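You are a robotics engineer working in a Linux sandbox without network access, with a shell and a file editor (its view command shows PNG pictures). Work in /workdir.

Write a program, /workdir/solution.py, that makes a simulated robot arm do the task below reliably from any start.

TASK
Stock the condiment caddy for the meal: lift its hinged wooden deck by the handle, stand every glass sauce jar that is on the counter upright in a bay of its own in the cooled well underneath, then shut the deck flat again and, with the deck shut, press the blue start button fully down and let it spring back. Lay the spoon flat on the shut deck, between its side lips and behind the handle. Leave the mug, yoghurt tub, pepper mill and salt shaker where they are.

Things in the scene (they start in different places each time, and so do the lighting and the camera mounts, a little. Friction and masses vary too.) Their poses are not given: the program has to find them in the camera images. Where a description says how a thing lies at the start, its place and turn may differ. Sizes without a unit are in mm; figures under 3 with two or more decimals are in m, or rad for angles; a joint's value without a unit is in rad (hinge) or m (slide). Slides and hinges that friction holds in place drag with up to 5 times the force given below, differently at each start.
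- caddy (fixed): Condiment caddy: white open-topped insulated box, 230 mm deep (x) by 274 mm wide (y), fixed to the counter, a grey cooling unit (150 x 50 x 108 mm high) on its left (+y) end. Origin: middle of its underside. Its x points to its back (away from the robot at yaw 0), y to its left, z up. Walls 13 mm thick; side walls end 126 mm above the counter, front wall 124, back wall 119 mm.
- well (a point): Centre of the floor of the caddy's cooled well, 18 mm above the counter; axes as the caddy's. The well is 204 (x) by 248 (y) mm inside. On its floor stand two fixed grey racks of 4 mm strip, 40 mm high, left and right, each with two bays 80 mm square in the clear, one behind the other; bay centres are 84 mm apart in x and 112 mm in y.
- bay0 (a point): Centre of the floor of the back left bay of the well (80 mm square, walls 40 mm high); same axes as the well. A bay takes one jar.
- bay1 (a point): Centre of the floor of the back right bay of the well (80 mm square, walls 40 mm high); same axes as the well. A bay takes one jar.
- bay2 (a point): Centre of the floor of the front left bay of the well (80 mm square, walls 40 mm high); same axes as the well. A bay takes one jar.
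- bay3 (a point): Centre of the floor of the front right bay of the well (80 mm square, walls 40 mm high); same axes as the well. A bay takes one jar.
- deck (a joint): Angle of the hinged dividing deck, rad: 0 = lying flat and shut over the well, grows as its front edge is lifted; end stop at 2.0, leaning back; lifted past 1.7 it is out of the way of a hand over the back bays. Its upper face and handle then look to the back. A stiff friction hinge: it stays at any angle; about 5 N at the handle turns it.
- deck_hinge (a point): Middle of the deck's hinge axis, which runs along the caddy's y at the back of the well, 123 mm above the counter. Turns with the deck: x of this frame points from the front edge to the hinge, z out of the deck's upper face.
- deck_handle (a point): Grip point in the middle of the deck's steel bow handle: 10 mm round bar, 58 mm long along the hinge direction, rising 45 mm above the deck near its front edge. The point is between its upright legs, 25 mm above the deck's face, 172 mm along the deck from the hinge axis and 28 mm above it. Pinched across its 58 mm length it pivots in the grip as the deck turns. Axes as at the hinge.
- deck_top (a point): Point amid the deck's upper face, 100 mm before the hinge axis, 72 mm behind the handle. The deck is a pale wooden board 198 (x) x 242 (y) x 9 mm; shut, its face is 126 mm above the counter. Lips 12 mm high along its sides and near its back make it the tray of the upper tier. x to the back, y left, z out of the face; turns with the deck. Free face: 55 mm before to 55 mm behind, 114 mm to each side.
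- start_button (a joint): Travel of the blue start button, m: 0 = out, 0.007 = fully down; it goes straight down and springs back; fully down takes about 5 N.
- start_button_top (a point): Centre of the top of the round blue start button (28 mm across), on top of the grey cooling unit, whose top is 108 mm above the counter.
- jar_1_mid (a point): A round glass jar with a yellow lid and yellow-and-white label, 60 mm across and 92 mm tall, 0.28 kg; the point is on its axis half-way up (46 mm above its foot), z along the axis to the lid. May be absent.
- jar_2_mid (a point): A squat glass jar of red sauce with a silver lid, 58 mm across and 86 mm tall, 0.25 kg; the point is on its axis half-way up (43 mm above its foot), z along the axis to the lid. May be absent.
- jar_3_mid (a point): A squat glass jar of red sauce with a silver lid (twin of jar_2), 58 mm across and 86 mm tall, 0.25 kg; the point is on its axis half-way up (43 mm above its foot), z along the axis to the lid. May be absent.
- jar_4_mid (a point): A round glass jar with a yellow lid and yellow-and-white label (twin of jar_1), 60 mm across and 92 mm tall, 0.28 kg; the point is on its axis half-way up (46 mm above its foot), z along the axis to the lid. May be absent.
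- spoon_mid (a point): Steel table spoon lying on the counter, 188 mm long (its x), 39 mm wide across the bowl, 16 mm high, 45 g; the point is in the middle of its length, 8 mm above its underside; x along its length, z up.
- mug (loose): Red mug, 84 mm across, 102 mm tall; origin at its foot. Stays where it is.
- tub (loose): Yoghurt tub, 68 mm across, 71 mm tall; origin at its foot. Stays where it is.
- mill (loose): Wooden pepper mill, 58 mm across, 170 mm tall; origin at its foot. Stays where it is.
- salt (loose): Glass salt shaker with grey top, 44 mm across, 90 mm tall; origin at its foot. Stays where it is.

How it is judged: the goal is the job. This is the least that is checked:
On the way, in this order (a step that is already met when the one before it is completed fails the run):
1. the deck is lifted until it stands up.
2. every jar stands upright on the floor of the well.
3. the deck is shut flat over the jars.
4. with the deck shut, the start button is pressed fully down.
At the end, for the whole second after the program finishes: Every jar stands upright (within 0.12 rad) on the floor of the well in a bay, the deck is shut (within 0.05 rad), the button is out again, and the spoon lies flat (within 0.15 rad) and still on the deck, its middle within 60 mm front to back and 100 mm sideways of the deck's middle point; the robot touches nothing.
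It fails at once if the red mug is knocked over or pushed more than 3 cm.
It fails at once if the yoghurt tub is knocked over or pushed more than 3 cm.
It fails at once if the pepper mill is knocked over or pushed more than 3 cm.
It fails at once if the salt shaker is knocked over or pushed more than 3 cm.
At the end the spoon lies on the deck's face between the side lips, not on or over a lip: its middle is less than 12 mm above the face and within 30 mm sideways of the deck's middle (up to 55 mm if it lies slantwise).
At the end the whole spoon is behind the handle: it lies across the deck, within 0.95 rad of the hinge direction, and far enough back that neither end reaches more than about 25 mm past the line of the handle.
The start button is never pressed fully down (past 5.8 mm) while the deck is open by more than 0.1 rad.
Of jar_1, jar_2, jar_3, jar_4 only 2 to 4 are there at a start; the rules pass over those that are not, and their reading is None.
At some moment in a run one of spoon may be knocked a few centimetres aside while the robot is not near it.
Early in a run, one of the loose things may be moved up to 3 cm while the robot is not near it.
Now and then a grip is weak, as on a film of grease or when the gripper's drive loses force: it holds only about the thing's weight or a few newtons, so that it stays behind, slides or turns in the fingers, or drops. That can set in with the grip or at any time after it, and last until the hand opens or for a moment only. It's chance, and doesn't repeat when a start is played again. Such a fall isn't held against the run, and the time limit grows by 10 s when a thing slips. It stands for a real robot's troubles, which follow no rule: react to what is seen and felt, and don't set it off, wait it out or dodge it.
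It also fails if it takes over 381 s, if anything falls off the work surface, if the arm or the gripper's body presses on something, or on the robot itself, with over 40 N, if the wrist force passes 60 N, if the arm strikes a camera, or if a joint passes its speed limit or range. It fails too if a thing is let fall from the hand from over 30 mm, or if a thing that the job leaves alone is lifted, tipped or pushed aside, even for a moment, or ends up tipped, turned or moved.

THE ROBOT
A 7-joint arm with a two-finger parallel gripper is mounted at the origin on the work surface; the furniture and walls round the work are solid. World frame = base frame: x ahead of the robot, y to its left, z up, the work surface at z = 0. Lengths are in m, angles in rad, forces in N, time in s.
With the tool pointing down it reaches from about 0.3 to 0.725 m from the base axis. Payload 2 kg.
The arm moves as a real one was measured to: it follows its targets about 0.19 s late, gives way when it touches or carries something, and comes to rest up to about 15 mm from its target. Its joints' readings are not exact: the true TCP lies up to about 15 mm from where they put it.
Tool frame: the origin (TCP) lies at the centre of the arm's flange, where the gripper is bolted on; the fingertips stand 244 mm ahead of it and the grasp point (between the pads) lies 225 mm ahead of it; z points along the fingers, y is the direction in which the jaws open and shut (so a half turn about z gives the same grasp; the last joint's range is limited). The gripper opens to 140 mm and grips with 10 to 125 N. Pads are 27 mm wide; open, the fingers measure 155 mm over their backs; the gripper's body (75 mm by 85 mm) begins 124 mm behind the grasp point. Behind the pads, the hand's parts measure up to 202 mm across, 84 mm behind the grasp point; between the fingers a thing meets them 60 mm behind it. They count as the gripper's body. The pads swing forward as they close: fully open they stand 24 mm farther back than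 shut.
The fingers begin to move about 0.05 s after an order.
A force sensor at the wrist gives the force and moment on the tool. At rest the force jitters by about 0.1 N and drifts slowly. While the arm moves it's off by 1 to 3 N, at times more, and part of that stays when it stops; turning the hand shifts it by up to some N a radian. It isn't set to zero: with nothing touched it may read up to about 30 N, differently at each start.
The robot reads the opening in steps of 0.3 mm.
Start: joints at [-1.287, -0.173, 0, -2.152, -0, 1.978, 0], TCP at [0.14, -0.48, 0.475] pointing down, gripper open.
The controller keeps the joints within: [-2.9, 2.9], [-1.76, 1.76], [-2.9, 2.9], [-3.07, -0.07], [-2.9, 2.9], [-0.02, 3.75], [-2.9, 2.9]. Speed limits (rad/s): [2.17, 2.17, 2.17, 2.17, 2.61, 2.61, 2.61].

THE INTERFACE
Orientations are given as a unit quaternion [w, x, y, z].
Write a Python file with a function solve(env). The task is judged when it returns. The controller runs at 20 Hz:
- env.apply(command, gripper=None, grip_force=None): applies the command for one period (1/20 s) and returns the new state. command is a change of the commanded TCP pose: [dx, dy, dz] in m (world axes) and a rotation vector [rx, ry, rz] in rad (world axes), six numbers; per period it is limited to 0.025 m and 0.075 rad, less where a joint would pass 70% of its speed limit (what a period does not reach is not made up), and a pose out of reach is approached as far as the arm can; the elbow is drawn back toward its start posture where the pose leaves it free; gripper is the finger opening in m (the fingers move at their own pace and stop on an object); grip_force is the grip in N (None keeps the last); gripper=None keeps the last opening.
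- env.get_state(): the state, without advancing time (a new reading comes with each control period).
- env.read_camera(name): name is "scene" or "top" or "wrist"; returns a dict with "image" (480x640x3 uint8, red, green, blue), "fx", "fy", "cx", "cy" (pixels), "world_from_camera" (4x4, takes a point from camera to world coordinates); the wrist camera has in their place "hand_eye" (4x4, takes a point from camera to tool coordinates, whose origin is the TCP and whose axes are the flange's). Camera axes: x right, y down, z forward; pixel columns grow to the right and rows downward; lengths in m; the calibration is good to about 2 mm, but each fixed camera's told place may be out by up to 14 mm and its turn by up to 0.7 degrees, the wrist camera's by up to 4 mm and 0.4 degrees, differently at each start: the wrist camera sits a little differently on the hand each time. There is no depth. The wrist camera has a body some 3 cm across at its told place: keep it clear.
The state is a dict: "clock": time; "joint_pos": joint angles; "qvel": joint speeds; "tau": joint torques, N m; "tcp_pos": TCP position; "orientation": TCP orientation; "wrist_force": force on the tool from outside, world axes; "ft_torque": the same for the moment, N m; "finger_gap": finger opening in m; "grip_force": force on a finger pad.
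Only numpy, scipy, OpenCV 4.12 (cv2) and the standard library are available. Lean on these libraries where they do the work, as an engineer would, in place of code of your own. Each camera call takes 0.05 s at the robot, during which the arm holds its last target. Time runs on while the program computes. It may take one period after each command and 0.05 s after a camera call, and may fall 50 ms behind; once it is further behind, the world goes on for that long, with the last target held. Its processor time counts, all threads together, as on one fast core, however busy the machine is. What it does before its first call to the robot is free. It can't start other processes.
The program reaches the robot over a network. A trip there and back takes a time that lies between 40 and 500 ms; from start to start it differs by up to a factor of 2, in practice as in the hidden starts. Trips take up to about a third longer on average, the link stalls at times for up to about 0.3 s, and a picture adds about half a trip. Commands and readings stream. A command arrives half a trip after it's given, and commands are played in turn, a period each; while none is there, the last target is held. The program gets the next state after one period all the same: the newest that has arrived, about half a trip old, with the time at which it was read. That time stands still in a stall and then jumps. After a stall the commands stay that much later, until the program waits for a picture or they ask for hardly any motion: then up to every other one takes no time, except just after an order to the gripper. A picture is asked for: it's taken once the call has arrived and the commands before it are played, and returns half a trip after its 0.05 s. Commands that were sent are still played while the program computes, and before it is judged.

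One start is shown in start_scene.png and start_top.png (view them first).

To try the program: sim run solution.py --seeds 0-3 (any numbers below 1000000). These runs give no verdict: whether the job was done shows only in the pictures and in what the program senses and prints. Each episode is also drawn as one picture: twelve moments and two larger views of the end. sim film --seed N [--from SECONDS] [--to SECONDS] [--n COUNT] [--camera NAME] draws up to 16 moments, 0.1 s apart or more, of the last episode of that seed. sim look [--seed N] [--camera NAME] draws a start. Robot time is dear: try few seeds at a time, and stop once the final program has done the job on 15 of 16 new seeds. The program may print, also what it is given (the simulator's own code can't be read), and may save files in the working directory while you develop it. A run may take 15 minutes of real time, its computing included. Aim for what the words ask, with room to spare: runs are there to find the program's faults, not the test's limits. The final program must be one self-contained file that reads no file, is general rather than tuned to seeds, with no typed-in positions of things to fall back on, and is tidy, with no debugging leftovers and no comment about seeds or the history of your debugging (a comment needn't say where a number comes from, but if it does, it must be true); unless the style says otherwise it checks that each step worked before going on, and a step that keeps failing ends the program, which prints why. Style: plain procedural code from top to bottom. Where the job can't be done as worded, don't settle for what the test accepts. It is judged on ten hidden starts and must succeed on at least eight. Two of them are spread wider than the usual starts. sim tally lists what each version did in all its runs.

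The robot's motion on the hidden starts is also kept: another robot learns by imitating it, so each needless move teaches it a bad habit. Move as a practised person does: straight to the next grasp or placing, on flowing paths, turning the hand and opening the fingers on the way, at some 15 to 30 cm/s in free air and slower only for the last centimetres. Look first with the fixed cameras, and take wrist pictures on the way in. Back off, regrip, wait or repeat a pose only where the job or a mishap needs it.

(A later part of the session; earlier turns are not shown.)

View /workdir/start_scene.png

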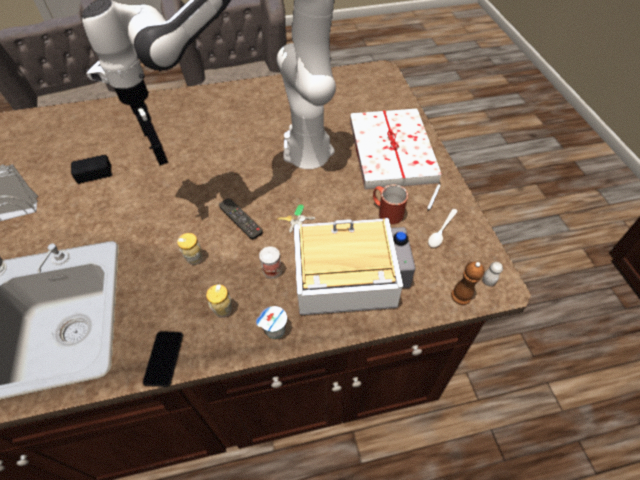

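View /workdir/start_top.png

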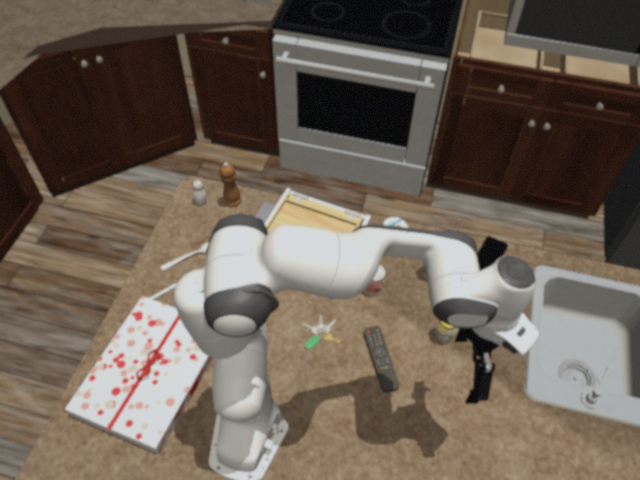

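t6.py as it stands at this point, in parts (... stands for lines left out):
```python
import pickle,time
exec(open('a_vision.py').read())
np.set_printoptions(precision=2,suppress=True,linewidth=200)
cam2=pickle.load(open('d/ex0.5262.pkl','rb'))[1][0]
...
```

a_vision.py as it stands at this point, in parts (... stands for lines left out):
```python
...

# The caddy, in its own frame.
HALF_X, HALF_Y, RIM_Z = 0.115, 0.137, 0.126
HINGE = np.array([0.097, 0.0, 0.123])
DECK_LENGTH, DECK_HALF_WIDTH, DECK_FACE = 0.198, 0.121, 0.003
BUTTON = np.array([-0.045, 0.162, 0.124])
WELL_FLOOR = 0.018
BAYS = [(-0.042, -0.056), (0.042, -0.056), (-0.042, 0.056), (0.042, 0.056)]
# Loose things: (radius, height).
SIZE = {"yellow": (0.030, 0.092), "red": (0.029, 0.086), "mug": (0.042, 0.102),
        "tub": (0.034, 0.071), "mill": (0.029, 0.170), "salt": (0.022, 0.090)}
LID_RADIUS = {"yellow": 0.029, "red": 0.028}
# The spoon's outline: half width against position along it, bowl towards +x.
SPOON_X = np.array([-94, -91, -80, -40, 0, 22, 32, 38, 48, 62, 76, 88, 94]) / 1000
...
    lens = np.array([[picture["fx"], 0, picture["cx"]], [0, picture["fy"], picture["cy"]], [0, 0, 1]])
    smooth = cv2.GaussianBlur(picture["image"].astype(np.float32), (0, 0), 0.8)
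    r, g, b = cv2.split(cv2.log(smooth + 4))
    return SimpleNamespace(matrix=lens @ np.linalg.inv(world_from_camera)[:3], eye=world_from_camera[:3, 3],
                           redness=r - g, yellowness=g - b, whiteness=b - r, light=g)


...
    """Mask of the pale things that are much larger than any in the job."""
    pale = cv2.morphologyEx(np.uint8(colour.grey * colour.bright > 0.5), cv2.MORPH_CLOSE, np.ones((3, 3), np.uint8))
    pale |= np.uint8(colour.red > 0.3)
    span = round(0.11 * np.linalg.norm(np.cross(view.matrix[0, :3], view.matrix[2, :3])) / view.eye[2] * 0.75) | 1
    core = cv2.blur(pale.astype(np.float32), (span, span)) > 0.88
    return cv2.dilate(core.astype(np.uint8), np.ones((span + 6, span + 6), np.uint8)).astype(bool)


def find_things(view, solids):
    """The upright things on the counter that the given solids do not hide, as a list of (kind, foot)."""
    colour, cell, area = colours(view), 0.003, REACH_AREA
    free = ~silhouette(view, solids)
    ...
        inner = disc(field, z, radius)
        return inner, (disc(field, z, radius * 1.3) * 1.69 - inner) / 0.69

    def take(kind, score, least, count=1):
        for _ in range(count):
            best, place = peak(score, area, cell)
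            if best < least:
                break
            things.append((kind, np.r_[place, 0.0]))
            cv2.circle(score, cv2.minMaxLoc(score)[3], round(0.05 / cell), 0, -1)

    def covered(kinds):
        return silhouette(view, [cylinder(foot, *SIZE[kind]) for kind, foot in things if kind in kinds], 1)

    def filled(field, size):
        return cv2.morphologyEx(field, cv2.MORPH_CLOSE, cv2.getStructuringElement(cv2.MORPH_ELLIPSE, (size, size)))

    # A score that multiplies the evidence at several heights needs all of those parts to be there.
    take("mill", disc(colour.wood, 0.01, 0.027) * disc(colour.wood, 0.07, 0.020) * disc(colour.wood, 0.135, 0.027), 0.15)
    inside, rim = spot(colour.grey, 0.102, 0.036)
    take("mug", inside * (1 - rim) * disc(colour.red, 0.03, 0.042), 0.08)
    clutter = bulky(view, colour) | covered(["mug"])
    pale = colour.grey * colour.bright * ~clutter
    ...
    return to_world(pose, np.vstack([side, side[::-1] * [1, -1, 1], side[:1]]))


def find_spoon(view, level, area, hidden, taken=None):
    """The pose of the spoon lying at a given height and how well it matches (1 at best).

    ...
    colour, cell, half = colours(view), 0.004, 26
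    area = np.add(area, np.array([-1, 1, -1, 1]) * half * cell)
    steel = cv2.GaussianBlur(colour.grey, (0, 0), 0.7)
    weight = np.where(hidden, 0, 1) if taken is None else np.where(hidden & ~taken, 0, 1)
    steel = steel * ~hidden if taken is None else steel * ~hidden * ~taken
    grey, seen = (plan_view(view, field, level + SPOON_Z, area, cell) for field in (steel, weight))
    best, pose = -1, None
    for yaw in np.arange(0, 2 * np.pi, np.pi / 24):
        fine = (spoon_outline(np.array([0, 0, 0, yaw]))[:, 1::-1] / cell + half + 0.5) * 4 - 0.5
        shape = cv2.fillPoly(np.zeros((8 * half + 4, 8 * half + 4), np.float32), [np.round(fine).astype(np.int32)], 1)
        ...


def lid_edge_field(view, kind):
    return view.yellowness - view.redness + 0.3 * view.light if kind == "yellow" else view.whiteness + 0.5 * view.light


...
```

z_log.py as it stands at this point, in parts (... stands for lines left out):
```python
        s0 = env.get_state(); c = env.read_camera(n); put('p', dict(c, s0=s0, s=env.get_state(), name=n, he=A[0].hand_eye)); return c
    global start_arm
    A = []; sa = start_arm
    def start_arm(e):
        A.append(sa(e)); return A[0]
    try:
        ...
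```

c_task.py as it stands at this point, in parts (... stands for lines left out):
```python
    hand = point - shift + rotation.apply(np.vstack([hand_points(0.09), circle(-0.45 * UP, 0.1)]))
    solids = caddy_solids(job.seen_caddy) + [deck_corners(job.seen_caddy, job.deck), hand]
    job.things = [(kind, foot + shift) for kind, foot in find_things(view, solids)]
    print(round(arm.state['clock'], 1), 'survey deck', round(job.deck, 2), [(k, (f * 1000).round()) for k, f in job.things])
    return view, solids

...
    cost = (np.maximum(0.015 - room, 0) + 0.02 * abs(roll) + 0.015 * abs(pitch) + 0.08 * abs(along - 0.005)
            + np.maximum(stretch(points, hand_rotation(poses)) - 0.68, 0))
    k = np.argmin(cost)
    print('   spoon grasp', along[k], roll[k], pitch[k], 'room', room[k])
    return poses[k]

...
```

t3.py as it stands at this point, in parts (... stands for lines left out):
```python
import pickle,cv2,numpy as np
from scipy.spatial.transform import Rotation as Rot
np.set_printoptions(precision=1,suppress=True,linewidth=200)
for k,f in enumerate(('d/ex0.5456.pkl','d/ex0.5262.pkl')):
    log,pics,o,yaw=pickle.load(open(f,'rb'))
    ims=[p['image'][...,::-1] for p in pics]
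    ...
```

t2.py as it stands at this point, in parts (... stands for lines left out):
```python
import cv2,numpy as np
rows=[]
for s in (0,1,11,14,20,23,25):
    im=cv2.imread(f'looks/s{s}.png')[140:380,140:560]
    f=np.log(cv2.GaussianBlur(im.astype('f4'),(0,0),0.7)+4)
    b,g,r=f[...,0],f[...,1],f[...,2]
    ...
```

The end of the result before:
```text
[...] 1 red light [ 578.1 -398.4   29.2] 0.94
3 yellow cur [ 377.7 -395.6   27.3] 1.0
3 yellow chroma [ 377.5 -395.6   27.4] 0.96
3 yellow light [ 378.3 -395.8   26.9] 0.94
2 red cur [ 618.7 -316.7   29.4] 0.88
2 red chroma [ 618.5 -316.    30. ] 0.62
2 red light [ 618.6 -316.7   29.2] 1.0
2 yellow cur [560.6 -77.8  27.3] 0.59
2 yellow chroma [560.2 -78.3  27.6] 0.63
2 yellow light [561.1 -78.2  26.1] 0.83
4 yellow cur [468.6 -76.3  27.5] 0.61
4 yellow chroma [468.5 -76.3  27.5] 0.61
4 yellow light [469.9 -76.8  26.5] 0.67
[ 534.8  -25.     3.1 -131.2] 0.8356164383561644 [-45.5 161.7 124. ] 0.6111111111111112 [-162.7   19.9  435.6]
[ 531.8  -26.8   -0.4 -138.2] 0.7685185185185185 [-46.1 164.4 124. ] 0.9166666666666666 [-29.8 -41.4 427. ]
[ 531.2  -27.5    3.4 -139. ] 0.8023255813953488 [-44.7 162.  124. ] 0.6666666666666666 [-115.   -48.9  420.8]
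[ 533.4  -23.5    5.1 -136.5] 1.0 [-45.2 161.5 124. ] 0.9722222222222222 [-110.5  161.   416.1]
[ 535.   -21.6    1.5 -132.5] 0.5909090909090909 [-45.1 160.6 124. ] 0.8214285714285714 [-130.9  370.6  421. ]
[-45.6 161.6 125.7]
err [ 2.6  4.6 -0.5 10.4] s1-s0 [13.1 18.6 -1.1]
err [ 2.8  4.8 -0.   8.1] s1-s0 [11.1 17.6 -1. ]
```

```bash
cd /workdir; python3 - <<'E'
s=open('a_vision.py').read()
s=s.replace('LID_RADIUS = {"yellow": 0.029, "red": 0.028}','LID_RADIUS = {"yellow": 0.0275, "red": 0.029}')
s=s.replace("BUTTON = np.array([-0.045, 0.162, 0.124])","BUTTON = np.array([-0.045, 0.162, 0.126])")
s=s.replace("HINGE = np.array([0.097, 0.0, 0.123])","HINGE = np.array([0.098, 0.0, 0.123])")
s=s.replace('''def find_things(view, solids):
    """The upright things on the counter that the given solids do not hide, as a list of (kind, foot)."""''','''def find_things(view, solids, known):
    """The upright things on the counter that the given solids do not hide, as a list of (kind, foot).

    A known bystander is sought only near its last place, and is kept there while it is out of sight.
    """''')
s=s.replace('''    def take(kind, score, least, count=1):
        for _ in range(count):
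            best, place = peak(score, area, cell)
            if best < least:
                break
''','''    def take(kind, score, least, count=1):
        last = [foot for name, foot in known if name == kind and kind not in LID_RADIUS]
        if last:
            x, y = np.indices(score.shape) * cell
            score = score * (np.hypot(x + area[0] - last[0][0], y + area[2] - last[0][1]) < 0.05)
        for _ in range(count):
            best, place = peak(score, area, cell)
            if best < least:
                things.extend((kind, foot) for foot in last)
                break
''')
s=s.replace('disc(colour.red, 0.03, 0.042), 0.08)','disc(colour.red, 0.03, 0.042), 0.22)')
s=s.replace('''0.135, 0.027), 0.15)''','''0.135, 0.027), 0.2)''')
s=s.replace('''view.yellowness - view.redness + 0.3 * view.light if kind == "yellow" else view.whiteness + 0.5 * view.light''','''view.yellowness - view.redness + 0.3 * view.light if kind == "yellow" else 0.5 * view.whiteness + view.light''')
s=s.replace('''def find_spoon(view, level, area, hidden, taken=None):''','''def find_spoon(view, level, area, hidden, taken):''')
s=s.replace('''    weight = np.where(hidden, 0, 1) if taken is None else np.where(hidden & ~taken, 0, 1)
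    steel = steel * ~hidden if taken is None else steel * ~hidden * ~taken
    grey, seen = (plan_view(view, field, level + SPOON_Z, area, cell) for field in (steel, weight))
''','''    grey, seen = (plan_view(view, field, level + SPOON_Z, area, cell)
                  for field in (steel * ~hidden * ~taken, ~hidden | taken))
''')
s=s.replace('''    span = round(0.11 * np.linalg.norm(np.cross(view.matrix[0, :3], view.matrix[2, :3])) / view.eye[2] * 0.75) | 1
''','''    span = round(0.083 * view.focal / view.eye[2]) | 1
''').replace("eye=world_from_camera[:3, 3],","eye=world_from_camera[:3, 3],\n                           focal=picture[\"fx\"],")
open('a_vision.py','w').write(s)

s=open('b_motion.py').read()
a=s.index('def start_arm');b=s.index('def take_picture')
s=s[:a]+'''def start_arm(env):
    state = env.get_state()
    arm = SimpleNamespace(env=env, state=state, pose=np.zeros(6), exit=[], gap=None, grip=None, hand_eye=None,
                          sent_point=np.array(state["tcp_pos"]), sent_rotation=sensed(state)[1],
                          trim=np.zeros(6), rising=0.5, trail=[], lag=0.42, waits=[],
                          free_force=np.array(state["wrist_force"]))
    arm.pose = sensed_pose(arm)
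    return arm


def set_fingers(arm, gap, grip=None):
    """Order an opening; it goes out with the next command."""
    arm.gap, arm.grip = gap, grip


def push(arm):
    """The force on the hand, less what the sensor read when the hand was last at rest in free air."""
    return arm.state["wrist_force"] - arm.free_force


def learn_trim(arm, axes):
    """Learn the sideways and turning offset between target and hand that the joints' friction causes."""
    times, points, quats, trims, rising = (np.array(column) for column in zip(*arm.trail))
    index = np.interp(arm.state["clock"] - arm.lag + np.array([0, -0.15, 0.1]), times, np.arange(len(times)))
    now, early, late = np.round(index).astype(int)
    point, rotation = sensed(arm.state)
    error = np.r_[points[now] - point, (Rotation.from_quat(quats[now]) * rotation.inv()).as_rotvec()]
    sweep = (np.linalg.norm((points[late] - points[early])[:2])
             + 0.2 * (Rotation.from_quat(quats[late]) * Rotation.from_quat(quats[early]).inv()).magnitude())
    # The lag varies, so errors tell little while the hand sweeps sideways; the trim is that for going down.
    weight = 1.0 if axes is TURN_ONLY else ramp(sweep, 0.020, 0.008) * (rising[now] < 0.2)
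    limit = np.array([0.03, 0.03, 0.0, 0.2, 0.2, 0.2])
    arm.trim = np.clip(arm.trim + 0.17 * weight * np.array(axes) * (trims[now] + error - arm.trim), -limit, limit)


ALL, TURN_ONLY, NONE = (1, 1, 0, 1, 1, 1), (0, 0, 0, 1, 1, 1), (0, 0, 0, 0, 0, 0)


def step(arm, pose, learn=ALL):
    """Command a hand pose for one period."""
    point, rotation = pose[:3], within_reach(pose[:3], hand_rotation(pose))
    change = point - arm.pose[:3]
    if learn is ALL and np.linalg.norm(change) > 0.001:
        arm.rising += 0.4 * (ramp(change[2] / np.linalg.norm(change), -0.8, 0.8) - arm.rising)
    # On the way up, friction bends the arm the other way in its own plane.
    out = np.r_[point[:2], 0] / np.linalg.norm(point[:2])
    across = np.cross(UP, out)
    trim = arm.trim - 2 * arm.rising * np.r_[out * (out @ arm.trim[:3]), across * (across @ arm.trim[3:])]

    clock = arm.state["clock"]
    stamp = max(clock, arm.trail[-1][0] + 0.01) if arm.trail else clock
    arm.trail = arm.trail[-24:] + [(stamp, point, rotation.as_quat(), trim, arm.rising)]
    target = Rotation.from_rotvec(trim[3:]) * rotation
    shift = point + trim[:3] - target.apply(TIP * UP) - arm.sent_point
    turn = (target * arm.sent_rotation.inv()).as_rotvec()
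    share = 1 / max(1, np.linalg.norm(shift) / 0.024, np.linalg.norm(turn) / 0.072)
    arm.state = arm.env.apply(np.r_[shift, turn] * share, arm.gap, arm.grip)
    arm.sent_point = arm.sent_point + shift * share
    arm.sent_rotation = Rotation.from_rotvec(turn * share) * arm.sent_rotation
    arm.pose, arm.gap, arm.grip = pose, None, None
    if arm.state["clock"] > clock:
        learn_trim(arm, learn)


def plan_path(start, legs):
    """One pose per period along legs of (pose, speed), with the corners, start and stop rounded off."""
    poses, times = [start[None]], [np.zeros(1)]
    for goal, speed in legs:
        line = np.linspace(poses[-1][-1], goal, 21)
        reach = stretch(line[:, :3], within_reach(line[:, :3], hand_rotation(line)))
        elbow = 2 * np.arccos(np.minimum(reach / 0.719, 1))
        change = np.diff(line, axis=0)
        times.append(np.maximum.reduce([np.linalg.norm(change[:, :3], axis=1) / speed, abs(change[:, 3]) / 1.15,
                                        np.linalg.norm(change[:, 4:], axis=1) / 0.7, abs(np.diff(elbow)) / 1.1]) + 1e-6)
        poses.append(line[1:])
    poses, times = np.vstack(poses), np.cumsum(np.concatenate(times))
    window = np.hanning(13)[1:-1]
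    clock = np.arange(-3, np.ceil(times[-1] / PERIOD) + 4) * PERIOD
    path = np.stack([np.interp(clock, times, column) for column in poses.T], axis=1)
    path = convolve1d(path, window / window.sum(), axis=0, mode="nearest")
    path[-1] = poses[-1]
    return path


def exit_pose(arm):
    """Where the hand will be once it has left the last place of work."""
    return arm.exit[-1][0] if arm.exit else arm.pose


def relax(arm, point):
    """Take the strain out of the springy arm by bringing its target back to where the hand is."""
    start, goal = arm.pose, np.r_[point, arm.pose[3:]]
    for share in (0.2, 0.55, 0.85, 1.0):
        step(arm, start + (goal - start) * share, NONE)


def move(arm, legs, stop=None, gap=None, limit=25):
    """Leave the last place of work and flow on through the legs, setting the fingers once clear of it.

    Returns False if the condition to stop is met or the hand meets more force than the limit.
    """
    leaving = len(plan_path(arm.pose, arm.exit)) - 4 if arm.exit else 0
    path = plan_path(arm.pose, arm.exit + legs)
    arm.exit, began, strained = [], arm.state["clock"], 0
    for k, pose in enumerate(path):
        if k == leaving and gap is not None:
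            set_fingers(arm, gap)
        change = pose - arm.pose
        step(arm, pose)
        fresh = arm.state["clock"] > began + arm.lag + 0.3  # earlier readings are of the last contact
        strained = strained + 1 if fresh and np.linalg.norm(push(arm)) > limit else 0
        if strained > 1:
            print("   strained", push(arm), arm.state["clock"])
            relax(arm, sensed(arm.state)[0])
            return False
        if stop and stop():
            for share in (0.7, 0.4, 0.15):
                step(arm, arm.pose + change * share)
            return False
    return True


def travel(arm, legs, gap=None):
    """A move through free air."""
    if not move(arm, legs, gap=gap):
        raise RuntimeError("the hand ran into something on its way")


def hold(arm, seconds, learn=ALL, until=None):
    """Keep the pose until a condition is met or the time is up. Returns whether it was met."""
    for _ in range(round(seconds / PERIOD)):
        if until and until():
            return True
        step(arm, arm.pose, learn)
    return bool(until and until())


def miss(arm):
    """Where the hand is, less where it should be."""
    return sensed(arm.state)[0] - arm.pose[:3]


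def arrive(arm, sideways, above):
    """Let the hand catch up with its target at the end of a descent. Returns whether it got down."""
    hold(arm, 0.9, until=lambda: np.linalg.norm(miss(arm)[:2]) < sideways and miss(arm)[2] < above)
    return miss(arm)[2] < above + 0.004


'''+s[b:]
s=s.replace('''    flange = np.eye(4)
''','''    arm.free_force = np.array(arm.state["wrist_force"])
    flange = np.eye(4)
''')
a=s.index('def close_fingers');b=s.index('# ---------------------------------------------------------------- room')
s=s[:a]+'''def close_fingers(arm, grip):
    """Shut the fingers and give them time to take hold; the readings show the result a little later."""
    set_fingers(arm, 0.0, grip)
    hold(arm, 0.2, NONE)


'''+s[b:]
open('b_motion.py','w').write(s)
E
cat > c_task.py <<'E'


# ---------------------------------------------------------------- looking

def look_first(arm):
    """Find the caddy and the things round it, and calibrate the wrist camera."""
    view = scene_view(arm)
    caddy = find_caddy(view)
    if caddy is None:
        raise RuntimeError("the scene picture does not show the caddy")
    arm.hand_eye = calibrate_wrist_camera(take_picture(arm, "wrist"), arm.state["finger_gap"])
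    # seen_caddy is where the scene camera puts it; caddy and things are in the arm's coordinates.
    return SimpleNamespace(seen_caddy=caddy, caddy=caddy, sighted=False, view=view, solids=caddy_solids(caddy),
                           shut_reading=deck_angle(view, caddy), deck=0.0, handle=None,
                           shift=np.zeros(3), things=find_things(view, caddy_solids(caddy), []))


def survey(arm, job, read_deck=False):
    """Update the things on the counter, and if asked the deck's angle, from a scene picture."""
    job.view = scene_view(arm)
    if read_deck:
        reading = deck_angle(job.view, job.seen_caddy)
        job.deck = max(reading - job.shut_reading * np.cos(reading / 2) ** 2, 0.0)
    known = [(kind, foot - job.shift) for kind, foot in job.things]
    job.shift = job.caddy[:3] - job.seen_caddy[:3]
    point, rotation = sensed(arm.state)
    hand = point - job.shift + rotation.apply(hand_points(arm.state["finger_gap"]))
    wrist = cylinder(point - job.shift - rotation.apply(0.25 * UP), 0.09, 0.25)
    job.solids = caddy_solids(job.seen_caddy) + [deck_corners(job.seen_caddy, job.deck), hand, wrist]
    job.things = [(kind, foot + job.shift) for kind, foot in find_things(job.view, job.solids, known)]
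    print(round(arm.state['clock'], 1), 'survey deck', round(job.deck, 2), ' '.join(f'{k}({f[0]*1000:.0f},{f[1]*1000:.0f})' for k, f in job.things))


def sight_caddy(job, view, hidden):
    """Correct the caddy's pose from a wrist picture. Returns whether it could."""
    spread, reaches = ((0.005, 0.005, 0.002, 0.01), (12, 3)) if job.sighted else ((0.02, 0.02, 0.01, 0.05), (36, 10, 3))
    pose, match = fit_caddy(view, job.caddy, np.array(spread), reaches, hidden)
    print('   caddy', round(match, 2), (pose - job.caddy) * 1000)
    if match > 0.45:
        job.caddy, job.sighted = pose, True
    return match > 0.45


# ---------------------------------------------------------------- the deck

PIVOT = 0.020  # the pinched handle turns about a point this far up the fingers
HANDLE_GAP = 0.088
OPEN_BEARING, SHUT_BEARING = 1.98, 0.2  # of the pinch, seen from the hinge; the deck's angle is 0.2 less
OVER_DECK_Z = 0.355  # fingertips passing over the standing deck


def handle_pose(caddy, angle, above):
    """The hand pose that pinches the handle at a given deck angle, so far above the deck's axis."""
    return hand_pose(to_world(caddy, on_deck(angle, 0.172, 0, above)) - PIVOT * UP, caddy[3])


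def swing_deck(arm, caddy, opening):
    """Turn the pinched deck fully open or shut. Returns whether the handle stayed in the fingers."""
    def pinch():
        point, rotation = sensed(arm.state)
        x, _, z = to_local(caddy, point - rotation.apply(PIVOT * UP)) - HINGE
        return np.hypot(x, z), np.arctan2(z, -x)

    def on_arc(bearing, lead=0.0):
        return to_world(caddy, on_deck(bearing, radius, side, lead * radius)) - PIVOT * UP

    radius, start = pinch()
    side, free_trim = to_local(caddy, arm.pose[:3])[1], arm.trim
    way, goal = (1, OPEN_BEARING) if opening else (-1, SHUT_BEARING)
    targets, bearings, rate, late, peak = [start], [], 0.0, round(arm.lag / PERIOD), 0
    # The arm is springy, so its target has to run ahead of the handle by as much as the hinge drags.
    for _ in range(240):
        bearing, force = pinch()[1], np.linalg.norm(push(arm))
        peak = max(peak, force)
        bearings.append((arm.state["clock"], bearing))
        recent = [b for clock, b in bearings if clock > arm.state["clock"] - 0.22]
        stalled = len(bearings) > late + 8 and len(set(recent)) > 3 and np.ptp(recent) < 0.005
        expected = bearing + targets[-1] - targets[max(0, len(targets) - 1 - late)]
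        arrived = bearing > goal - 0.05 if opening else bearing < goal + 0.12 and stalled
        if arrived or arm.state["finger_gap"] < 0.045 or force > 46:
            break
        rate = min(rate + 0.15, 0.95, max(3.0 * way * (goal - expected), 0.0 if opening else 0.22))
        if way * (targets[-1] - expected) < 0.7:
            targets.append(targets[-1] + way * rate * PERIOD * ramp(force, 46, 28))
        else:
            targets.append(targets[-1])
        along = np.clip(expected, max(min(targets[-1], start), 0.12), max(targets[-1], start))
        step(arm, np.r_[on_arc(along, targets[-1] - along), arm.pose[3:]], TURN_ONLY)
    print(round(arm.state['clock'], 1), 'swing', round(bearing, 3), 'lead', round(targets[-1] - bearing, 3), 'force', round(force, 1), round(peak, 1), 'gap', arm.state['finger_gap'], arm.trim)
    held = arm.state["finger_gap"] > 0.045
    arm.trim = free_trim
    if held:
        relax(arm, on_arc(max(expected, bearing)) if opening else sensed(arm.state)[0])
    return held


def turn_deck(arm, job, opening):
    """Take the deck by its handle, swing it, let go and read its angle."""
    grasp = job.handle if job.handle is not None else handle_pose(job.caddy, job.deck, 0.032)
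    # Behind a standing deck, the fingers come and go a little wide of its top edge.
    def wide(pose, height):
        return raised(pose, height) + np.r_[turn_z(job.caddy[3])[:, 0] * 0.006 * (job.deck > 1.4), 0, 0, 0]

    start, hover = exit_pose(arm), wide(grasp, 0.085)
    legs = [(at_height(start, hover[2]), FAST)] * int(start[2] < hover[2] - 0.03) + [(hover, FAST)]
    if not job.sighted:
        travel(arm, [(hover, FAST)], HANDLE_GAP)
        view = wrist_view(arm)
        if not sight_caddy(job, view, dark(view)):
            survey(arm, job, read_deck=True)
            return
        grasp, legs = handle_pose(job.caddy, 0.0, 0.027), []
    legs += [(wide(grasp, 0.045), BRISK), (raised(grasp, 0.012), 0.1), (grasp, 0.06)]
    held = move(arm, legs, gap=HANDLE_GAP, limit=15) and arrive(arm, 0.007, 0.008)
    print(round(arm.state['clock'], 1), 'handle', held, miss(arm) * 1000)
    if held:
        close_fingers(arm, 65)
        held = swing_deck(arm, job.caddy, opening)
    set_fingers(arm, HANDLE_GAP)
    step(arm, arm.pose, NONE)
    survey(arm, job, read_deck=True)
    job.handle = np.r_[sensed(arm.state)[0], grasp[3:]] if held else None
    arm.exit = [(wide(arm.pose, 0.03), BRISK), (wide(arm.pose, 0.08), 0.22)]


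def open_deck(arm, job):
    for _ in range(5):
        turn_deck(arm, job, opening=True)
        if job.deck > 1.70:
            return
        print(f"The deck stands at {job.deck:.2f} rad only; taking it again.")
    raise RuntimeError("the deck does not stand open")


def shut_deck(arm, job):
    for _ in range(5):
        turn_deck(arm, job, opening=False)
        if job.deck < 0.045:
            return
        print(f"The deck is still open by {job.deck:.2f} rad; taking it again.")
    raise RuntimeError("the deck does not shut flat")


# ---------------------------------------------------------------- the jars

JAR_GAP = 0.082
JAR_HOLD = 0.050  # fingertips above the foot of a held jar
HOVER_Z = 0.17  # fingertips of the empty hand over the caddy and the jars
CARRY_Z = RIM_Z + 0.04 + JAR_HOLD


def counter_jars(job):
    return [(kind, foot) for kind, foot in job.things if kind in LID_RADIUS]


def jar_grasp(job, foot):
    """The hand pose for a jar that has room and needs little turning, and its cost."""
    others = [(kind, place) for kind, place in job.things if np.linalg.norm(place[:2] - foot[:2]) > 0.04]
    turns = np.linspace(-1.6, 1.6, 25)
    poses = np.array([hand_pose(foot + JAR_HOLD * UP, job.caddy[3] + turn) for turn in turns])
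    room = clearance(poses, JAR_GAP, job.caddy, job.deck, others)
    cost = 0.003 * abs(turns) + np.maximum(0.018 - room, 0)
    return poses[np.argmin(cost)], cost.min()


def round_deck(job, start, goal):
    """The legs of a move between the caddy and the counter beside it, clear of the standing deck."""
    inner, outer = sorted([to_local(job.caddy, start[:3]), to_local(job.caddy, goal[:3])], key=lambda p: abs(p[1]))
    side = np.sign(outer[1]) * min(abs(outer[1]), HALF_Y + 0.065)
    share = (side - inner[1]) / (outer[1] - inner[1] + 1e-9)
    corner = inner + np.clip(share, 0, 1) * (outer - inner)
    if inner[2] > 0.3:  # over the deck's top edge: stay high until past its side
        corner[1:] = side, inner[2] - 0.015
    elif corner[0] > 0.05 and abs(inner[1]) < abs(side):
        corner[0], corner[2] = 0.045, max(inner[2], outer[2])
    else:
        return [(goal, FAST)]
    return [(hand_pose(to_world(job.caddy, corner), job.caddy[3]), FAST), (goal, FAST)]


def pick_jar(arm, job, kind, foot):
    """Grip a jar. Returns the way from the fingertips to its foot, in the hand's level axes, or None."""
    grasp, _ = jar_grasp(job, foot)
    hover = at_height(grasp, foot[2] + HOVER_Z)
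    travel(arm, round_deck(job, exit_pose(arm), raised(hover, 0.015)) + [(hover, 0.1)], JAR_GAP)
    view = wrist_view(arm)
    seen = find_lid(view, kind, foot, dark(view))
    if seen is None:
        return None
    grasp[:2] = seen[:2]
    legs = [(raised(grasp, 0.08), 0.2), (raised(grasp, 0.015), BRISK), (grasp, 0.08)]
    if not (move(arm, legs, limit=12) and arrive(arm, 0.005, 0.012)):
        arm.exit = [(at_height(arm.pose, hover[2]), BRISK)]
        return None
    close_fingers(arm, 50)
    off = turn_z(grasp[3]).T @ miss(arm)
    print(round(arm.state['clock'], 1), 'jar', off * 1000)
    return np.array([-off[0], 0, -JAR_HOLD - np.clip(off[2] - 0.003, -0.006, 0.006)])


def sight_held_jar(arm, job, kind, foot):
    """From a wrist picture over the well, correct the caddy's pose and the held jar's place in the hand."""
    view = wrist_view(arm)
    point, rotation = sensed(arm.state)
    axes, height = rotation.as_matrix() * (1, -1, -1), SIZE[kind][1] * UP
    fits = [fit_lid(view, kind, point + axes @ (foot + height - slid * UP), np.array([0.005, 0.003, 0.01]),
                    (8, 3), dark(view)) for slid in (0, 0.025)]
    top, match = max(fits, key=lambda fit: fit[1])
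    print('   in hand', round(match, 2), (axes.T @ (top - point) - height - foot) * 1000)
    if match > 0.5:
        foot = axes.T @ (top - point) - height
    sight_caddy(job, view, dark(view) | silhouette(view, [cylinder(point + axes @ foot, *SIZE[kind])], 3))
    return foot


def place_jar(arm, job, kind, foot, bay, look):
    """Carry the gripped jar to a bay and stand it there. Returns False if it leaves the fingers."""
    def lost():
        return arm.state["finger_gap"] < 0.045

    def standing():
        return hand_pose(to_world(job.caddy, (*bay, WELL_FLOOR) - foot), job.caddy[3])

    lifted = at_height(arm.pose, job.caddy[2] + CARRY_Z)
    legs = [(lifted, 0.24)] + round_deck(job, lifted, at_height(standing(), lifted[2]))
    for _ in range(4):
        if look:
            if not move(arm, legs + [(raised(legs[-1][0], -0.015), 0.1)], lost) or lost():
                return False
            foot, legs = sight_held_jar(arm, job, kind, foot), []
        place = standing()
        legs += [(raised(place, 0.07), 0.18), (raised(place, 0.015), 0.11), (raised(place, -0.004), 0.06)]
        if move(arm, legs, lost, limit=18) and arrive(arm, 0.02, 0.011) and not lost():
            print(round(arm.state['clock'], 1), 'placed', miss(arm) * 1000, arm.trim * 1000, push(arm))
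            return True
        if lost():
            return False
        print("The jar does not reach the floor of its bay; lifting it to look again.")
        relax(arm, sensed(arm.state)[0])
        legs, look = [(at_height(place, lifted[2]), BRISK)], True
    raise RuntimeError("a jar does not go into its bay")


def load_jars(arm, job):
    count = len(counter_jars(job))
    free = BAYS[:count][::-1] + BAYS[count:]
    mishaps = 0
    while counter_jars(job):
        if mishaps > 5 or not free:
            raise RuntimeError("a jar is still on the counter after several tries")
        jars = counter_jars(job)
        kind, foot = min(jars, key=lambda jar: jar_grasp(job, jar[1])[1])
        in_hand = pick_jar(arm, job, kind, foot)
        if in_hand is not None and place_jar(arm, job, kind, in_hand, free[0], look=len(free) == 4):
            free.pop(0)
            set_fingers(arm, 0.078)
            step(arm, arm.pose, NONE)
            survey(arm, job)
            arm.exit = [(at_height(arm.pose, job.caddy[2] + HOVER_Z + 0.015), 0.22)]
            continue
        print("No jar in the hand; looking again.")
        mishaps += 1
        set_fingers(arm, JAR_GAP)
        travel(arm, [(at_height(exit_pose(arm), CARRY_Z), BRISK)])
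        survey(arm, job)
        if len(counter_jars(job)) < len(jars):
            raise RuntimeError("a jar is lost")
    x, y, _ = to_local(job.caddy, arm.pose[:3])
    arm.exit = [(at_height(arm.pose, HOVER_Z), 0.22),
                (hand_pose(to_world(job.caddy, (0.075, y / 3, OVER_DECK_Z)), job.caddy[3]), FAST)]


# ---------------------------------------------------------------- the button

def press_button(arm, job):
    for _ in range(3):
        top = hand_pose(to_world(job.caddy, BUTTON), job.caddy[3])
        over = raised(top, 0.075)
        rest = arm.state["wrist_force"][2]
        travel(arm, [(over, FAST), (raised(top, 0.025), 0.14)] if False else [], 0.0) if False else None

        def pressed(force):
            return sensed(arm.state)[0][2] < top[2] + 0.006 and arm.state["wrist_force"][2] - rest > force

        move(arm, [(over, FAST), (raised(top, 0.012), 0.13), (raised(top, -0.055), 0.04)], lambda: pressed(6), gap=0.0)
        down = hold(arm, 0.7, NONE, lambda: pressed(10))
        off = sensed(arm.state)[0] - top[:3]
        print(round(arm.state['clock'], 1), 'button', off * 1000, arm.state["wrist_force"][2] - rest)
        arm.exit = [(at_height(top, job.caddy[2] + OVER_MILL_Z), 0.22)]
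        if down and np.linalg.norm(off[:2]) < 0.010 and -0.014 < off[2] < 0:
            return
        print("The button did not go fully down; looking again.")
        travel(arm, [], HANDLE_GAP)
        view = wrist_view(arm)
        sight_caddy(job, view, dark(view))
    raise RuntimeError("the start button does not go down")


# ---------------------------------------------------------------- the spoon

SPOON_GAP = 0.048
OVER_MILL_Z = 0.21


def spot_spoon(job):
    """The spoon's pose on the counter or on the shut deck in the last scene picture, or None."""
    view, colour = job.view, colours(job.view)
    upright = [cylinder(foot - job.shift, *SIZE[kind]) for kind, foot in job.things if kind != "mill"]
    hidden = silhouette(view, job.solids + upright, 1) | (colour.wood > 0.3)
    taken = bulky(view, colour) | silhouette(view, [solid[::2] for solid in caddy_solids(job.seen_caddy)])
    on_counter = find_spoon(view, 0, REACH_AREA, hidden, taken)
    face = silhouette(view, [box(job.seen_caddy, (-0.1, 0.06), (-0.12, 0.12), (RIM_Z, RIM_Z + 0.015))])
    on_top = find_spoon(view, RIM_Z, around(job.seen_caddy, 0.12), ~face | (view.light < 3.5), np.zeros_like(face))
    pose, score = max(on_counter, on_top, key=lambda found: found[1])
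    print('   spot spoon', on_counter, on_top)
    return pose + np.r_[job.shift, 0] if score > 0.15 else None


def spoon_is_laid(job, spoon):
    x, y, z = to_local(job.caddy, spoon[:3])
    return z > 0.1 and abs(x) < 0.035 and abs(y) < 0.022 and abs(wrap(spoon[3] - job.caddy[3] - np.pi / 2, np.pi)) < 0.35


def backed_off(pose, distance):
    return np.r_[pose[:3] - hand_rotation(pose).apply(distance * UP), pose[3:]]


def spoon_grasp(job, spoon, near_yaw):
    """The hand pose for the spoon that has room and is nearest to upright and to its middle."""
    along, roll, pitch = (grid.ravel() for grid in np.meshgrid(
        np.linspace(-0.04, 0.02, 7), np.linspace(-0.21, 0.21, 7), np.linspace(-0.36, 0.36, 7)))
    lift = abs(np.sin(roll)) * 0.018 + abs(np.sin(pitch)) * 0.0135
    points = to_world(spoon, np.stack([along, 0 * along, lift], axis=1))
    poses = np.column_stack([points, 0 * along + near_yaw + wrap(spoon[3] - near_yaw, np.pi), roll, pitch])
    room = clearance(poses, SPOON_GAP, job.caddy, 0.0, job.things)
    cost = (np.maximum(0.016 - room, 0) + 0.03 * abs(roll) + 0.015 * abs(pitch) + 0.08 * abs(along)
            + np.maximum(stretch(points, hand_rotation(poses)) - 0.68, 0))
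    k = np.argmin(cost)
    print('   spoon grasp', round(along[k], 3), round(roll[k], 2), round(pitch[k], 2), 'room', round(room[k], 3))
    return poses[k]


def move_spoon(arm, job, spoon):
    """Pick up the spoon and lay it across the middle of the deck."""
    def lost():
        return arm.state["finger_gap"] < 0.012

    def above(pose):
        return backed_off(pose, job.caddy[2] + OVER_MILL_Z - spoon[2])

    grasp = spoon_grasp(job, spoon, np.arctan2(spoon[1], spoon[0]) / 2)
    travel(arm, [(above(grasp), FAST)], 0.08)
    view = wrist_view(arm)
    hidden = dark(view) | (colours(view).wood > 0.3)
    solids = [solid[::2] for solid in caddy_solids(job.caddy)] if spoon[2] < 0.1 else []
    taken = silhouette(view, solids + caddy_solids(job.caddy) * bool(solids)) | bulky(view, colours(view))
    seen, score = find_spoon(view, spoon[2], around(spoon, 0.1), hidden, taken)
    print('   spoon', round(score, 2), (seen - spoon) * 1000)
    if score < 0.45:
        return
    spoon, grasp = seen, spoon_grasp(job, seen, grasp[3])
    legs = [(backed_off(grasp, distance), speed) for distance, speed in ((0.16, 0.2), (0.05, 0.18), (0.012, 0.1), (0, 0.05))
            if distance < OVER_MILL_Z - spoon[2]]
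    if not (move(arm, legs, gap=SPOON_GAP, limit=14) and arrive(arm, 0.006, 0.007)):
        arm.exit = [(above(grasp), BRISK)]
        return
    close_fingers(arm, 40)
    print(round(arm.state['clock'], 1), 'at spoon', miss(arm) * 1000, push(arm))
    turn = wrap(job.caddy[3] + np.pi / 2 - spoon[3], np.pi)
    if abs(grasp[3] + turn - job.caddy[3]) > 2.2:
        turn -= np.pi * np.sign(turn)
    place = hand_pose(to_world(job.caddy, (0, 0, RIM_Z)) + turn_z(turn) @ (grasp[:3] - spoon[:3]), grasp[3] + turn, *grasp[4:])
    legs = [(above(grasp), 0.22), (raised(place, 0.08), FAST), (raised(place, 0.014), 0.12), (raised(place, -0.005), 0.05)]
    if move(arm, legs, lost):
        arrive(arm, 0.006, 0.010)
    print(round(arm.state['clock'], 1), 'laid', miss(arm) * 1000, push(arm), arm.state['finger_gap'])
    set_fingers(arm, SPOON_GAP)
    hold(arm, 0.15, NONE)


def lay_spoon(arm, job):
    for tries_left in range(4, -1, -1):
        spoon = spot_spoon(job)
        if spoon is None:
            raise RuntimeError("the spoon is not to be seen")
        if spoon_is_laid(job, spoon):
            return
        if tries_left:
            move_spoon(arm, job, spoon)
            travel(arm, [(at_height(exit_pose(arm), job.caddy[2] + OVER_MILL_Z + 0.01), 0.22)])
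            survey(arm, job)
    raise RuntimeError("the spoon does not lie on the deck after several tries")


def solve(env):
    try:
        arm = start_arm(env)
        job = look_first(arm)
        open_deck(arm, job)
        load_jars(arm, job)
        shut_deck(arm, job)
        press_button(arm, job)
        lay_spoon(arm, job)
        print("Done.")
    except RuntimeError as reason:
        print("Stopped:", reason)
E
sed -i '/if False else None/d' c_task.py
cat > t8.py <<'E'
exec(open('a_vision.py').read()+open('b_motion.py').read()+open('c_task.py').read())
import pickle,glob,time
np.set_printoptions(precision=3,suppress=True,linewidth=200)
cam2=pickle.load(open('d/ex0.5262.pkl','rb'))[1][0]
for s in range(30):
    p=dict(cam2);im=cv2.imread(f'looks/s{s}.png');p['image']=im[...,::-1].copy()
    v=make_view(p,p['world_from_camera']);c=find_caddy(v)
    job=SimpleNamespace(seen_caddy=c,caddy=c,view=v,solids=caddy_solids(c),shift=np.zeros(3),things=find_things(v,caddy_solids(c),[]),deck=1.8)
    pr=print;print=lambda*a:None
    sp=spot_spoon(job);print=pr
    o=spoon_outline(sp)
    print(s,'jar cost',[round(jar_grasp(job,f)[1]*1e3) for k,f in counter_jars(job)],'gap',{k:round(1e3*(np.linalg.norm((o-f)[:,:2],axis=1).min()-SIZE[k][0])) for k,f in job.things if k in('mill','salt','mug')},end='')
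    t=time.time();spoon_grasp(job,sp,0.3)
print(time.time()-t)
E
python3 t8.py; cat a_vision.py b_motion.py c_task.py z_log.py > dev.py; sim run dev.py --seeds 1-3
```

```text
0 jar cost [0, 0, 0] gap {'mill': 149, 'mug': 93, 'salt': 164}   spoon grasp 0.0 -0.0 0.0 room 0.039
1 jar cost [0, 0] gap {'mill': 47, 'mug': 170, 'salt': 48}   spoon grasp 0.01 -0.07 -0.12 room 0.016
2 jar cost [0, 0, 1, 1] gap {'mill': 68, 'mug': 87, 'salt': 85}   spoon grasp 0.0 -0.0 0.0 room 0.084
3 jar cost [0, 0] gap {'mill': 103, 'mug': 111, 'salt': 49}   spoon grasp 0.0 -0.0 0.0 room 0.024
4 jar cost [0, 0] gap {'mill': 68, 'mug': 103, 'salt': 52}   spoon grasp 0.0 -0.0 0.0 room 0.047
5 jar cost [0, 0] gap {'mill': 47, 'mug': 180, 'salt': 103}   spoon grasp 0.02 0.07 -0.36 room 0.013
6 jar cost [0, 0, 0] gap {'mill': 76, 'mug': 63, 'salt': 57}   spoon grasp 0.0 -0.0 0.0 room 0.058
7 jar cost [0, 0] gap {'mill': 139, 'mug': 75, 'salt': 148}   spoon grasp 0.0 -0.0 0.0 room 0.017
8 jar cost [2, 3, 0, 2] gap {'mill': 246, 'mug': 134, 'salt': 226}   spoon grasp 0.0 -0.0 0.0 room 0.081
9 jar cost [0, 0, 0, 0] gap {'mill': 88, 'mug': 197, 'salt': 36}   spoon grasp 0.0 -0.0 0.0 room 0.03
10 jar cost [0, 0] gap {'mill': 76, 'mug': 81, 'salt': 147}   spoon grasp 0.0 -0.0 0.0 room 0.09
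11 jar cost [1, 1, 0, 0] gap {'mill': 190, 'mug': 93, 'salt': 206}   spoon grasp 0.0 -0.0 0.0 room 0.034
12 jar cost [0, 0, 1, 1] gap {'mill': 184, 'mug': 108, 'salt': 126}   spoon grasp 0.0 -0.0 0.0 room 0.096
13 jar cost [0, 2, 0] gap {'mill': 52, 'mug': 131, 'salt': 51}   spoon grasp 0.0 -0.0 0.0 room 0.059
14 jar cost [0, 0, 0] gap {'mill': 97, 'mug': 130, 'salt': 70}   spoon grasp 0.0 -0.0 0.0 room 0.03
15 jar cost [0, 0, 0, 0] gap {'mill': 142, 'mug': 134, 'salt': 75}   spoon grasp 0.0 -0.0 0.0 room 0.016
16 jar cost [0, 3, 0, 4] gap {'mill': 126, 'mug': 99, 'salt': 148}   spoon grasp 0.0 -0.0 0.0 room 0.067
17 jar cost [0, 0, 0] gap {'mill': 39, 'mug': 112, 'salt': 97}   spoon grasp 0.0 -0.0 0.0 room 0.034
18 jar cost [0, 0] gap {'mill': 96, 'mug': 46, 'salt': 155}   spoon grasp -0.04 -0.14 0.0 room 0.015
19 jar cost [4, 2] gap {'mill': 106, 'mug': 177, 'salt': 107}   spoon grasp 0.0 -0.0 0.0 room 0.045
20 jar cost [1, 0, 0, 0] gap {'mill': 192, 'mug': 85, 'salt': 120}   spoon grasp 0.0 -0.0 0.0 room 0.074
21 jar cost [2, 0, 0, 0] gap {'mill': 185, 'mug': 90, 'salt': 203}   spoon grasp 0.0 -0.0 0.0 room 0.062
22 jar cost [0, 0, 0, 0] gap {'mill': 102, 'mug': 119, 'salt': 40}   spoon grasp 0.0 -0.0 0.0 room 0.101
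23 jar cost [0, 0] gap {'mill': 196, 'mug': 30, 'salt': 259}   spoon grasp 0.0 -0.0 0.0 room 0.041
24 jar cost [0, 2, 1, 2] gap {'mill': 148, 'mug': 31, 'salt': 154}   spoon grasp 0.0 -0.0 0.0 room 0.065
25 jar cost [0, 0, 0, 1] gap {'mill': 99, 'mug': 169, 'salt': 113}   spoon grasp 0.0 -0.0 0.0 room 0.038
26 jar cost [0, 0, 0, 0] gap {'mill': 41, 'mug': 248, 'salt': 74}   spoon grasp 0.02 -0.0 0.36 room 0.01
27 jar cost [0, 0, 0] gap {'mill': 167, 'mug': 48, 'salt': 216}   spoon grasp 0.02 -0.0 0.24 room 0.019
28 jar cost [0, 0] gap {'mill': 218, 'mug': 70, 'salt': 201}   spoon grasp 0.0 -0.0 0.0 room 0.064
29 jar cost [0, 0, 0] gap {'mill': 87, 'mug': 34, 'salt': 119}   spoon grasp 0.0 -0.0 0.0 room 0.035
0.024286508560180664
seed 1: ran (53.39 s, 1.09 s of it while the program computed)
  peaks (forces smoothed over 0.04 s; joint_speed as a share of its limit): {'wrist_N': 20.15, 'joint_speed': 0.7}
  printed:
    /workdir/d/r19879.17.pkl
       caddy 0.87 [ 4.534 -6.074  2.358  7.047]
    5.1 handle True [-0.385  0.401  6.714]
    8.0 swing 1.937 lead 0.118 force 5.7 10.4 gap 0.054667999999999994 [ 0.001 -0.002  0.    -0.011 -0.022 -0.01 ]
    8.6 survey deck 1.73 mill(694,231) mug(337,192) tub(694,-279) yellow(622,-357) yellow(451,-405) salt(685,396)
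       lid yellow 0.79 0.98 [-18.067  -6.958  91.244]
    13.3 jar [-3.535  4.29   1.531]
       in hand 0.76 [-3.36   0.831 -2.651]
       caddy 0.82 [ -4.108  -6.162  -4.24  -21.781]
    17.9 placed [-3.12  -0.178  9.936] [  4.051  -3.131   0.    -19.157 -17.373  -9.698] [-2.488 -0.117 17.538]
    18.3 survey deck 1.73 mill(689,225) mug(332,189) tub(689,-285) yellow(446,-411) salt(680,390)
       lid yellow 0.81 0.98 [-17.737   0.345  91.572]
    22.9 jar [0.154 0.7   1.335]
    26.6 placed [-1.518  0.905 10.596] [  4.358  -2.548   0.    -16.305 -16.481  -9.413] [-0.546  1.066 -4.761]
    27.0 survey deck 1.73 mill(689,225) mug(332,186) tub(689,-285) salt(680,390)
    30.2 handle True [-0.816 -2.041  5.609]
    32.2 swing 1.013 lead -0.585 force 3.5 6.7 gap 0.043608 [ 0.007 -0.001  0.     0.011  0.013  0.001]
    32.7 survey deck 0.33 mill(689,225) mug(332,186) tub(689,-285) salt(680,390)
    The deck is still open by 0.33 rad; taking it again.
    34.6 handle True [-5.11   0.975  7.179]
    36.1 swing 0.28 lead -0.168 force 11.3 11.3 gap 0.05372 [ 0.    -0.002  0.    -0.011 -0.007 -0.011]
    36.7 survey deck 0.0 mill(689,225) mug(332,186) tub(689,-285) salt(680,390)
    39.5 button [ 0.249 -3.861  3.297] 13.537754964162524
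    The button did not go fully down; looking again.
       caddy 0.83 [1.614 5.125 4.448 7.225]
    42.8 button [-1.154  1.53  -1.069] 13.135886230818263
       spot spoon (array([0.619, 0.299, 0.   , 3.522]), 0.6836085319519043) (array([ 0.452, -0.022,  0.126,  1.724]), 0.3507317304611206)
       spoon grasp 0.01 -0.07 -0.12 room 0.016
       spoon 0.81 [ -9.517 -13.479   0.28  107.321]
       spoon grasp 0.0 -0.14 -0.12 room 0.015
    47.1 at spoon [-3.915 -0.846  4.135] [-3.598 -0.276  3.422]
    50.5 laid [2.977 3.646 9.739] [-2.877 -0.045 -0.374] 0.025595999999999997
    51.8 survey deck 0.0 mill(691,230) mug(334,188) tub(691,-280) salt(682,395)
       spot spoon (array([ 0.275, -0.288, -0.   ,  0.558]), 0.2080308198928833) (array([0.551, 0.012, 0.126, 4.822]), 0.5778133273124695)
    Done.
    lag 0.4422000000000013
seed 2: ran (67.02 s, 1.13 s of it while the program computed)
  peaks (forces smoothed over 0.04 s; joint_speed as a share of its limit): {'wrist_N': 26.62, 'joint_speed': 0.53}
  printed:
    /workdir/d/r19879.13.pkl
       caddy 0.78 [ 14.719 -18.333   2.841  -2.928]
    5.0 handle True [0.719 0.901 6.597]
    7.8 swing 1.952 lead 0.149 force 7.9 12.9 gap 0.054352 [ 0.002 -0.001  0.    -0.019 -0.025 -0.011]
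    8.4 survey deck 1.78 mill(680,309) mug(368,246) tub(701,-207) yellow(482,-342) yellow(395,-390) red(590,-393) salt(716,420)
       lid yellow 0.82 1.0 [-17.214  -4.421  91.398]
    13.6 jar [-3.14   2.894  1.152]
       in hand 0.8 [-2.502  0.769 -4.817]
       caddy 0.87 [-3.013 -2.926 -1.971 -8.113]
    18.4 placed [-2.051  2.613  8.841] [  3.672  -1.695   0.    -14.76  -17.075  -9.541] [ 0.144 -0.251  1.245]
    18.9 survey deck 1.78 mill(677,306) mug(365,243) tub(698,-210) yellow(392,-390) red(626,-309) red(587,-393) salt(713,417)
       lid yellow 0.85 1.0 [-16.092  -4.166  91.825]
    23.7 jar [-0.125  0.379  1.793]
    27.4 placed [-0.448 -0.244  8.28 ] [  4.006  -3.706   0.    -22.322 -15.458 -10.828] [-1.099  0.673 -4.114]
    27.8 survey deck 1.78 mill(677,306) mug(365,243) tub(698,-210) red(629,-309) red(587,-393) salt(713,417)
       lid red 0.95 0.96 [-12.522  -3.215  85.656]
    32.6 jar [-1.58   0.911  1.259]
    36.2 placed [-7.358  5.177  8.238] [  3.398   1.781   0.      1.394 -13.436 -21.721] [ 0.726 -0.002 -2.009]
    36.8 survey deck 1.78 mill(677,306) mug(365,243) tub(698,-210) red(587,-393) salt(713,417)
       lid red 0.95 0.94 [-9.341 -3.559 85.918]
    41.4 jar [-1.448  1.307  1.109]
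    45.4 placed [-2.005  0.338  9.301] [  4.697  -2.958   0.    -20.375 -19.545 -11.627] [-0.763  0.149 -3.24 ]
    45.9 survey deck 1.78 mill(677,306) mug(365,243) tub(698,-210) salt(713,417)
    48.9 handle True [-1.903 -3.11   6.417]
    52.3 swing 0.171 lead -0.228 force 20.8 20.8 gap 0.054352 [ 0.007  0.001  0.     0.009 -0.001 -0.026]
    52.9 survey deck 0.0 mill(677,306) mug(365,243) tub(698,-207) salt(716,414)
    55.8 button [ 3.884  1.065 -1.266] 13.093961976099337
       spot spoon (array([0.532, 0.376, 0.   , 3.373]), 0.6028319597244263) (array([ 0.422, -0.015,  0.126,  4.559]), 0.37129148840904236)
       spoon grasp 0.0 -0.0 0.0 room 0.05
       spoon 0.77 [ 10.212   6.57    0.313 -10.576]
       spoon grasp 0.0 -0.0 0.0 room 0.042
    60.3 at spoon [ 0.389 -1.048  2.617] [ 0.416 -0.313 -0.562]
    64.1 laid [-1.692  0.136  7.761] [-1.341 -0.046  6.329] 0.026227999999999998
    65.4 survey deck 0.0 mill(677,306) mug(365,243) tub(698,-207) salt(713,417)
       spot spoon (array([ 0.263, -0.274, -0.   ,  0.558]), 0.2558578848838806) (array([ 0.523, -0.014,  0.126,  4.571]), 0.6110312938690186)
    Done.
    lag 0.43666666666666665
seed 3: ran (46.62 s, 0.57 s of it while the program computed)
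  peaks (forces smoothed over 0.04 s; joint_speed as a share of its limit): {'wrist_N': 26.29, 'joint_speed': 0.5}
  printed:
    /workdir/d/r19879.37.pkl
       caddy 0.81 [ 6.523 -3.278  2.364  6.281]
    5.3 handle True [-0.007  0.215  7.57 ]
    8.3 swing 1.957 lead 0.141 force 6.9 11.6 gap 0.054352 [ 0.001 -0.002  0.    -0.013 -0.015 -0.011]
    9.0 survey deck 2.05 mill(678,264) mug(360,228) tub(672,-228) yellow(633,-363) red(483,-336) salt(669,354)
       lid yellow 0.81 0.94 [-13.01   -8.729  91.646]
    13.8 jar [-2.669  2.257  1.296]
       in hand 0.74 [-3.335  0.708 -4.743]
       caddy 0.87 [ -4.253  -6.742  -5.633 -21.521]
    18.3 placed [-3.732  0.551 10.997] [  3.891  -3.588   0.    -19.986 -16.048  -9.674] [0.541 1.662 0.478]
    18.9 survey deck 2.05 mill(673,257) mug(355,221) tub(667,-235) red(475,-343) salt(664,347)
       lid red 0.91 0.77 [-7.003  1.041 86.362]
    23.2 jar [ 0.073 -0.091  1.206]
    26.6 placed [-1.624  3.281 10.871] [  3.235  -1.805   0.    -12.655 -12.907 -10.897] [-0.572 -0.085 -1.811]
    27.1 survey deck 2.05 mill(673,257) mug(355,221) tub(667,-235) salt(664,347)
    30.4 handle True [ 0.454 -1.185  6.888]
    33.6 swing 0.242 lead -0.261 force 16.1 16.2 gap 0.05372 [ 0.006 -0.002  0.     0.017  0.026  0.001]
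    34.3 survey deck 0.0 mill(673,257) mug(355,221) tub(667,-235) salt(664,347)
    37.2 button [ 2.344 -3.797  4.12 ] 14.64792483009365
    The button did not go fully down; looking again.
       caddy 0.7 [ 2.257  4.817 -0.111 10.613]
    40.4 button [-1.57   1.206  4.43 ] 13.262883985989923
    The button did not go fully down; looking again.
       caddy 0.76 [-0.119  0.152 -0.19   1.324]
    43.7 button [ 0.329 -0.503  4.599] 12.95235739464929
    The button did not go fully down; looking again.
       caddy 0.71 [ 0.143  0.003 -0.    -1.826]
    Stopped: the start button does not go down
    lag 0.5033333333333333
seed 1 drawn, picture: /workdir/pics/film_9_1.png
seed 2 drawn, picture: /workdir/pics/film_9_2.png
seed 3 drawn, picture: /workdir/pics/film_9_3.png
3 run
```

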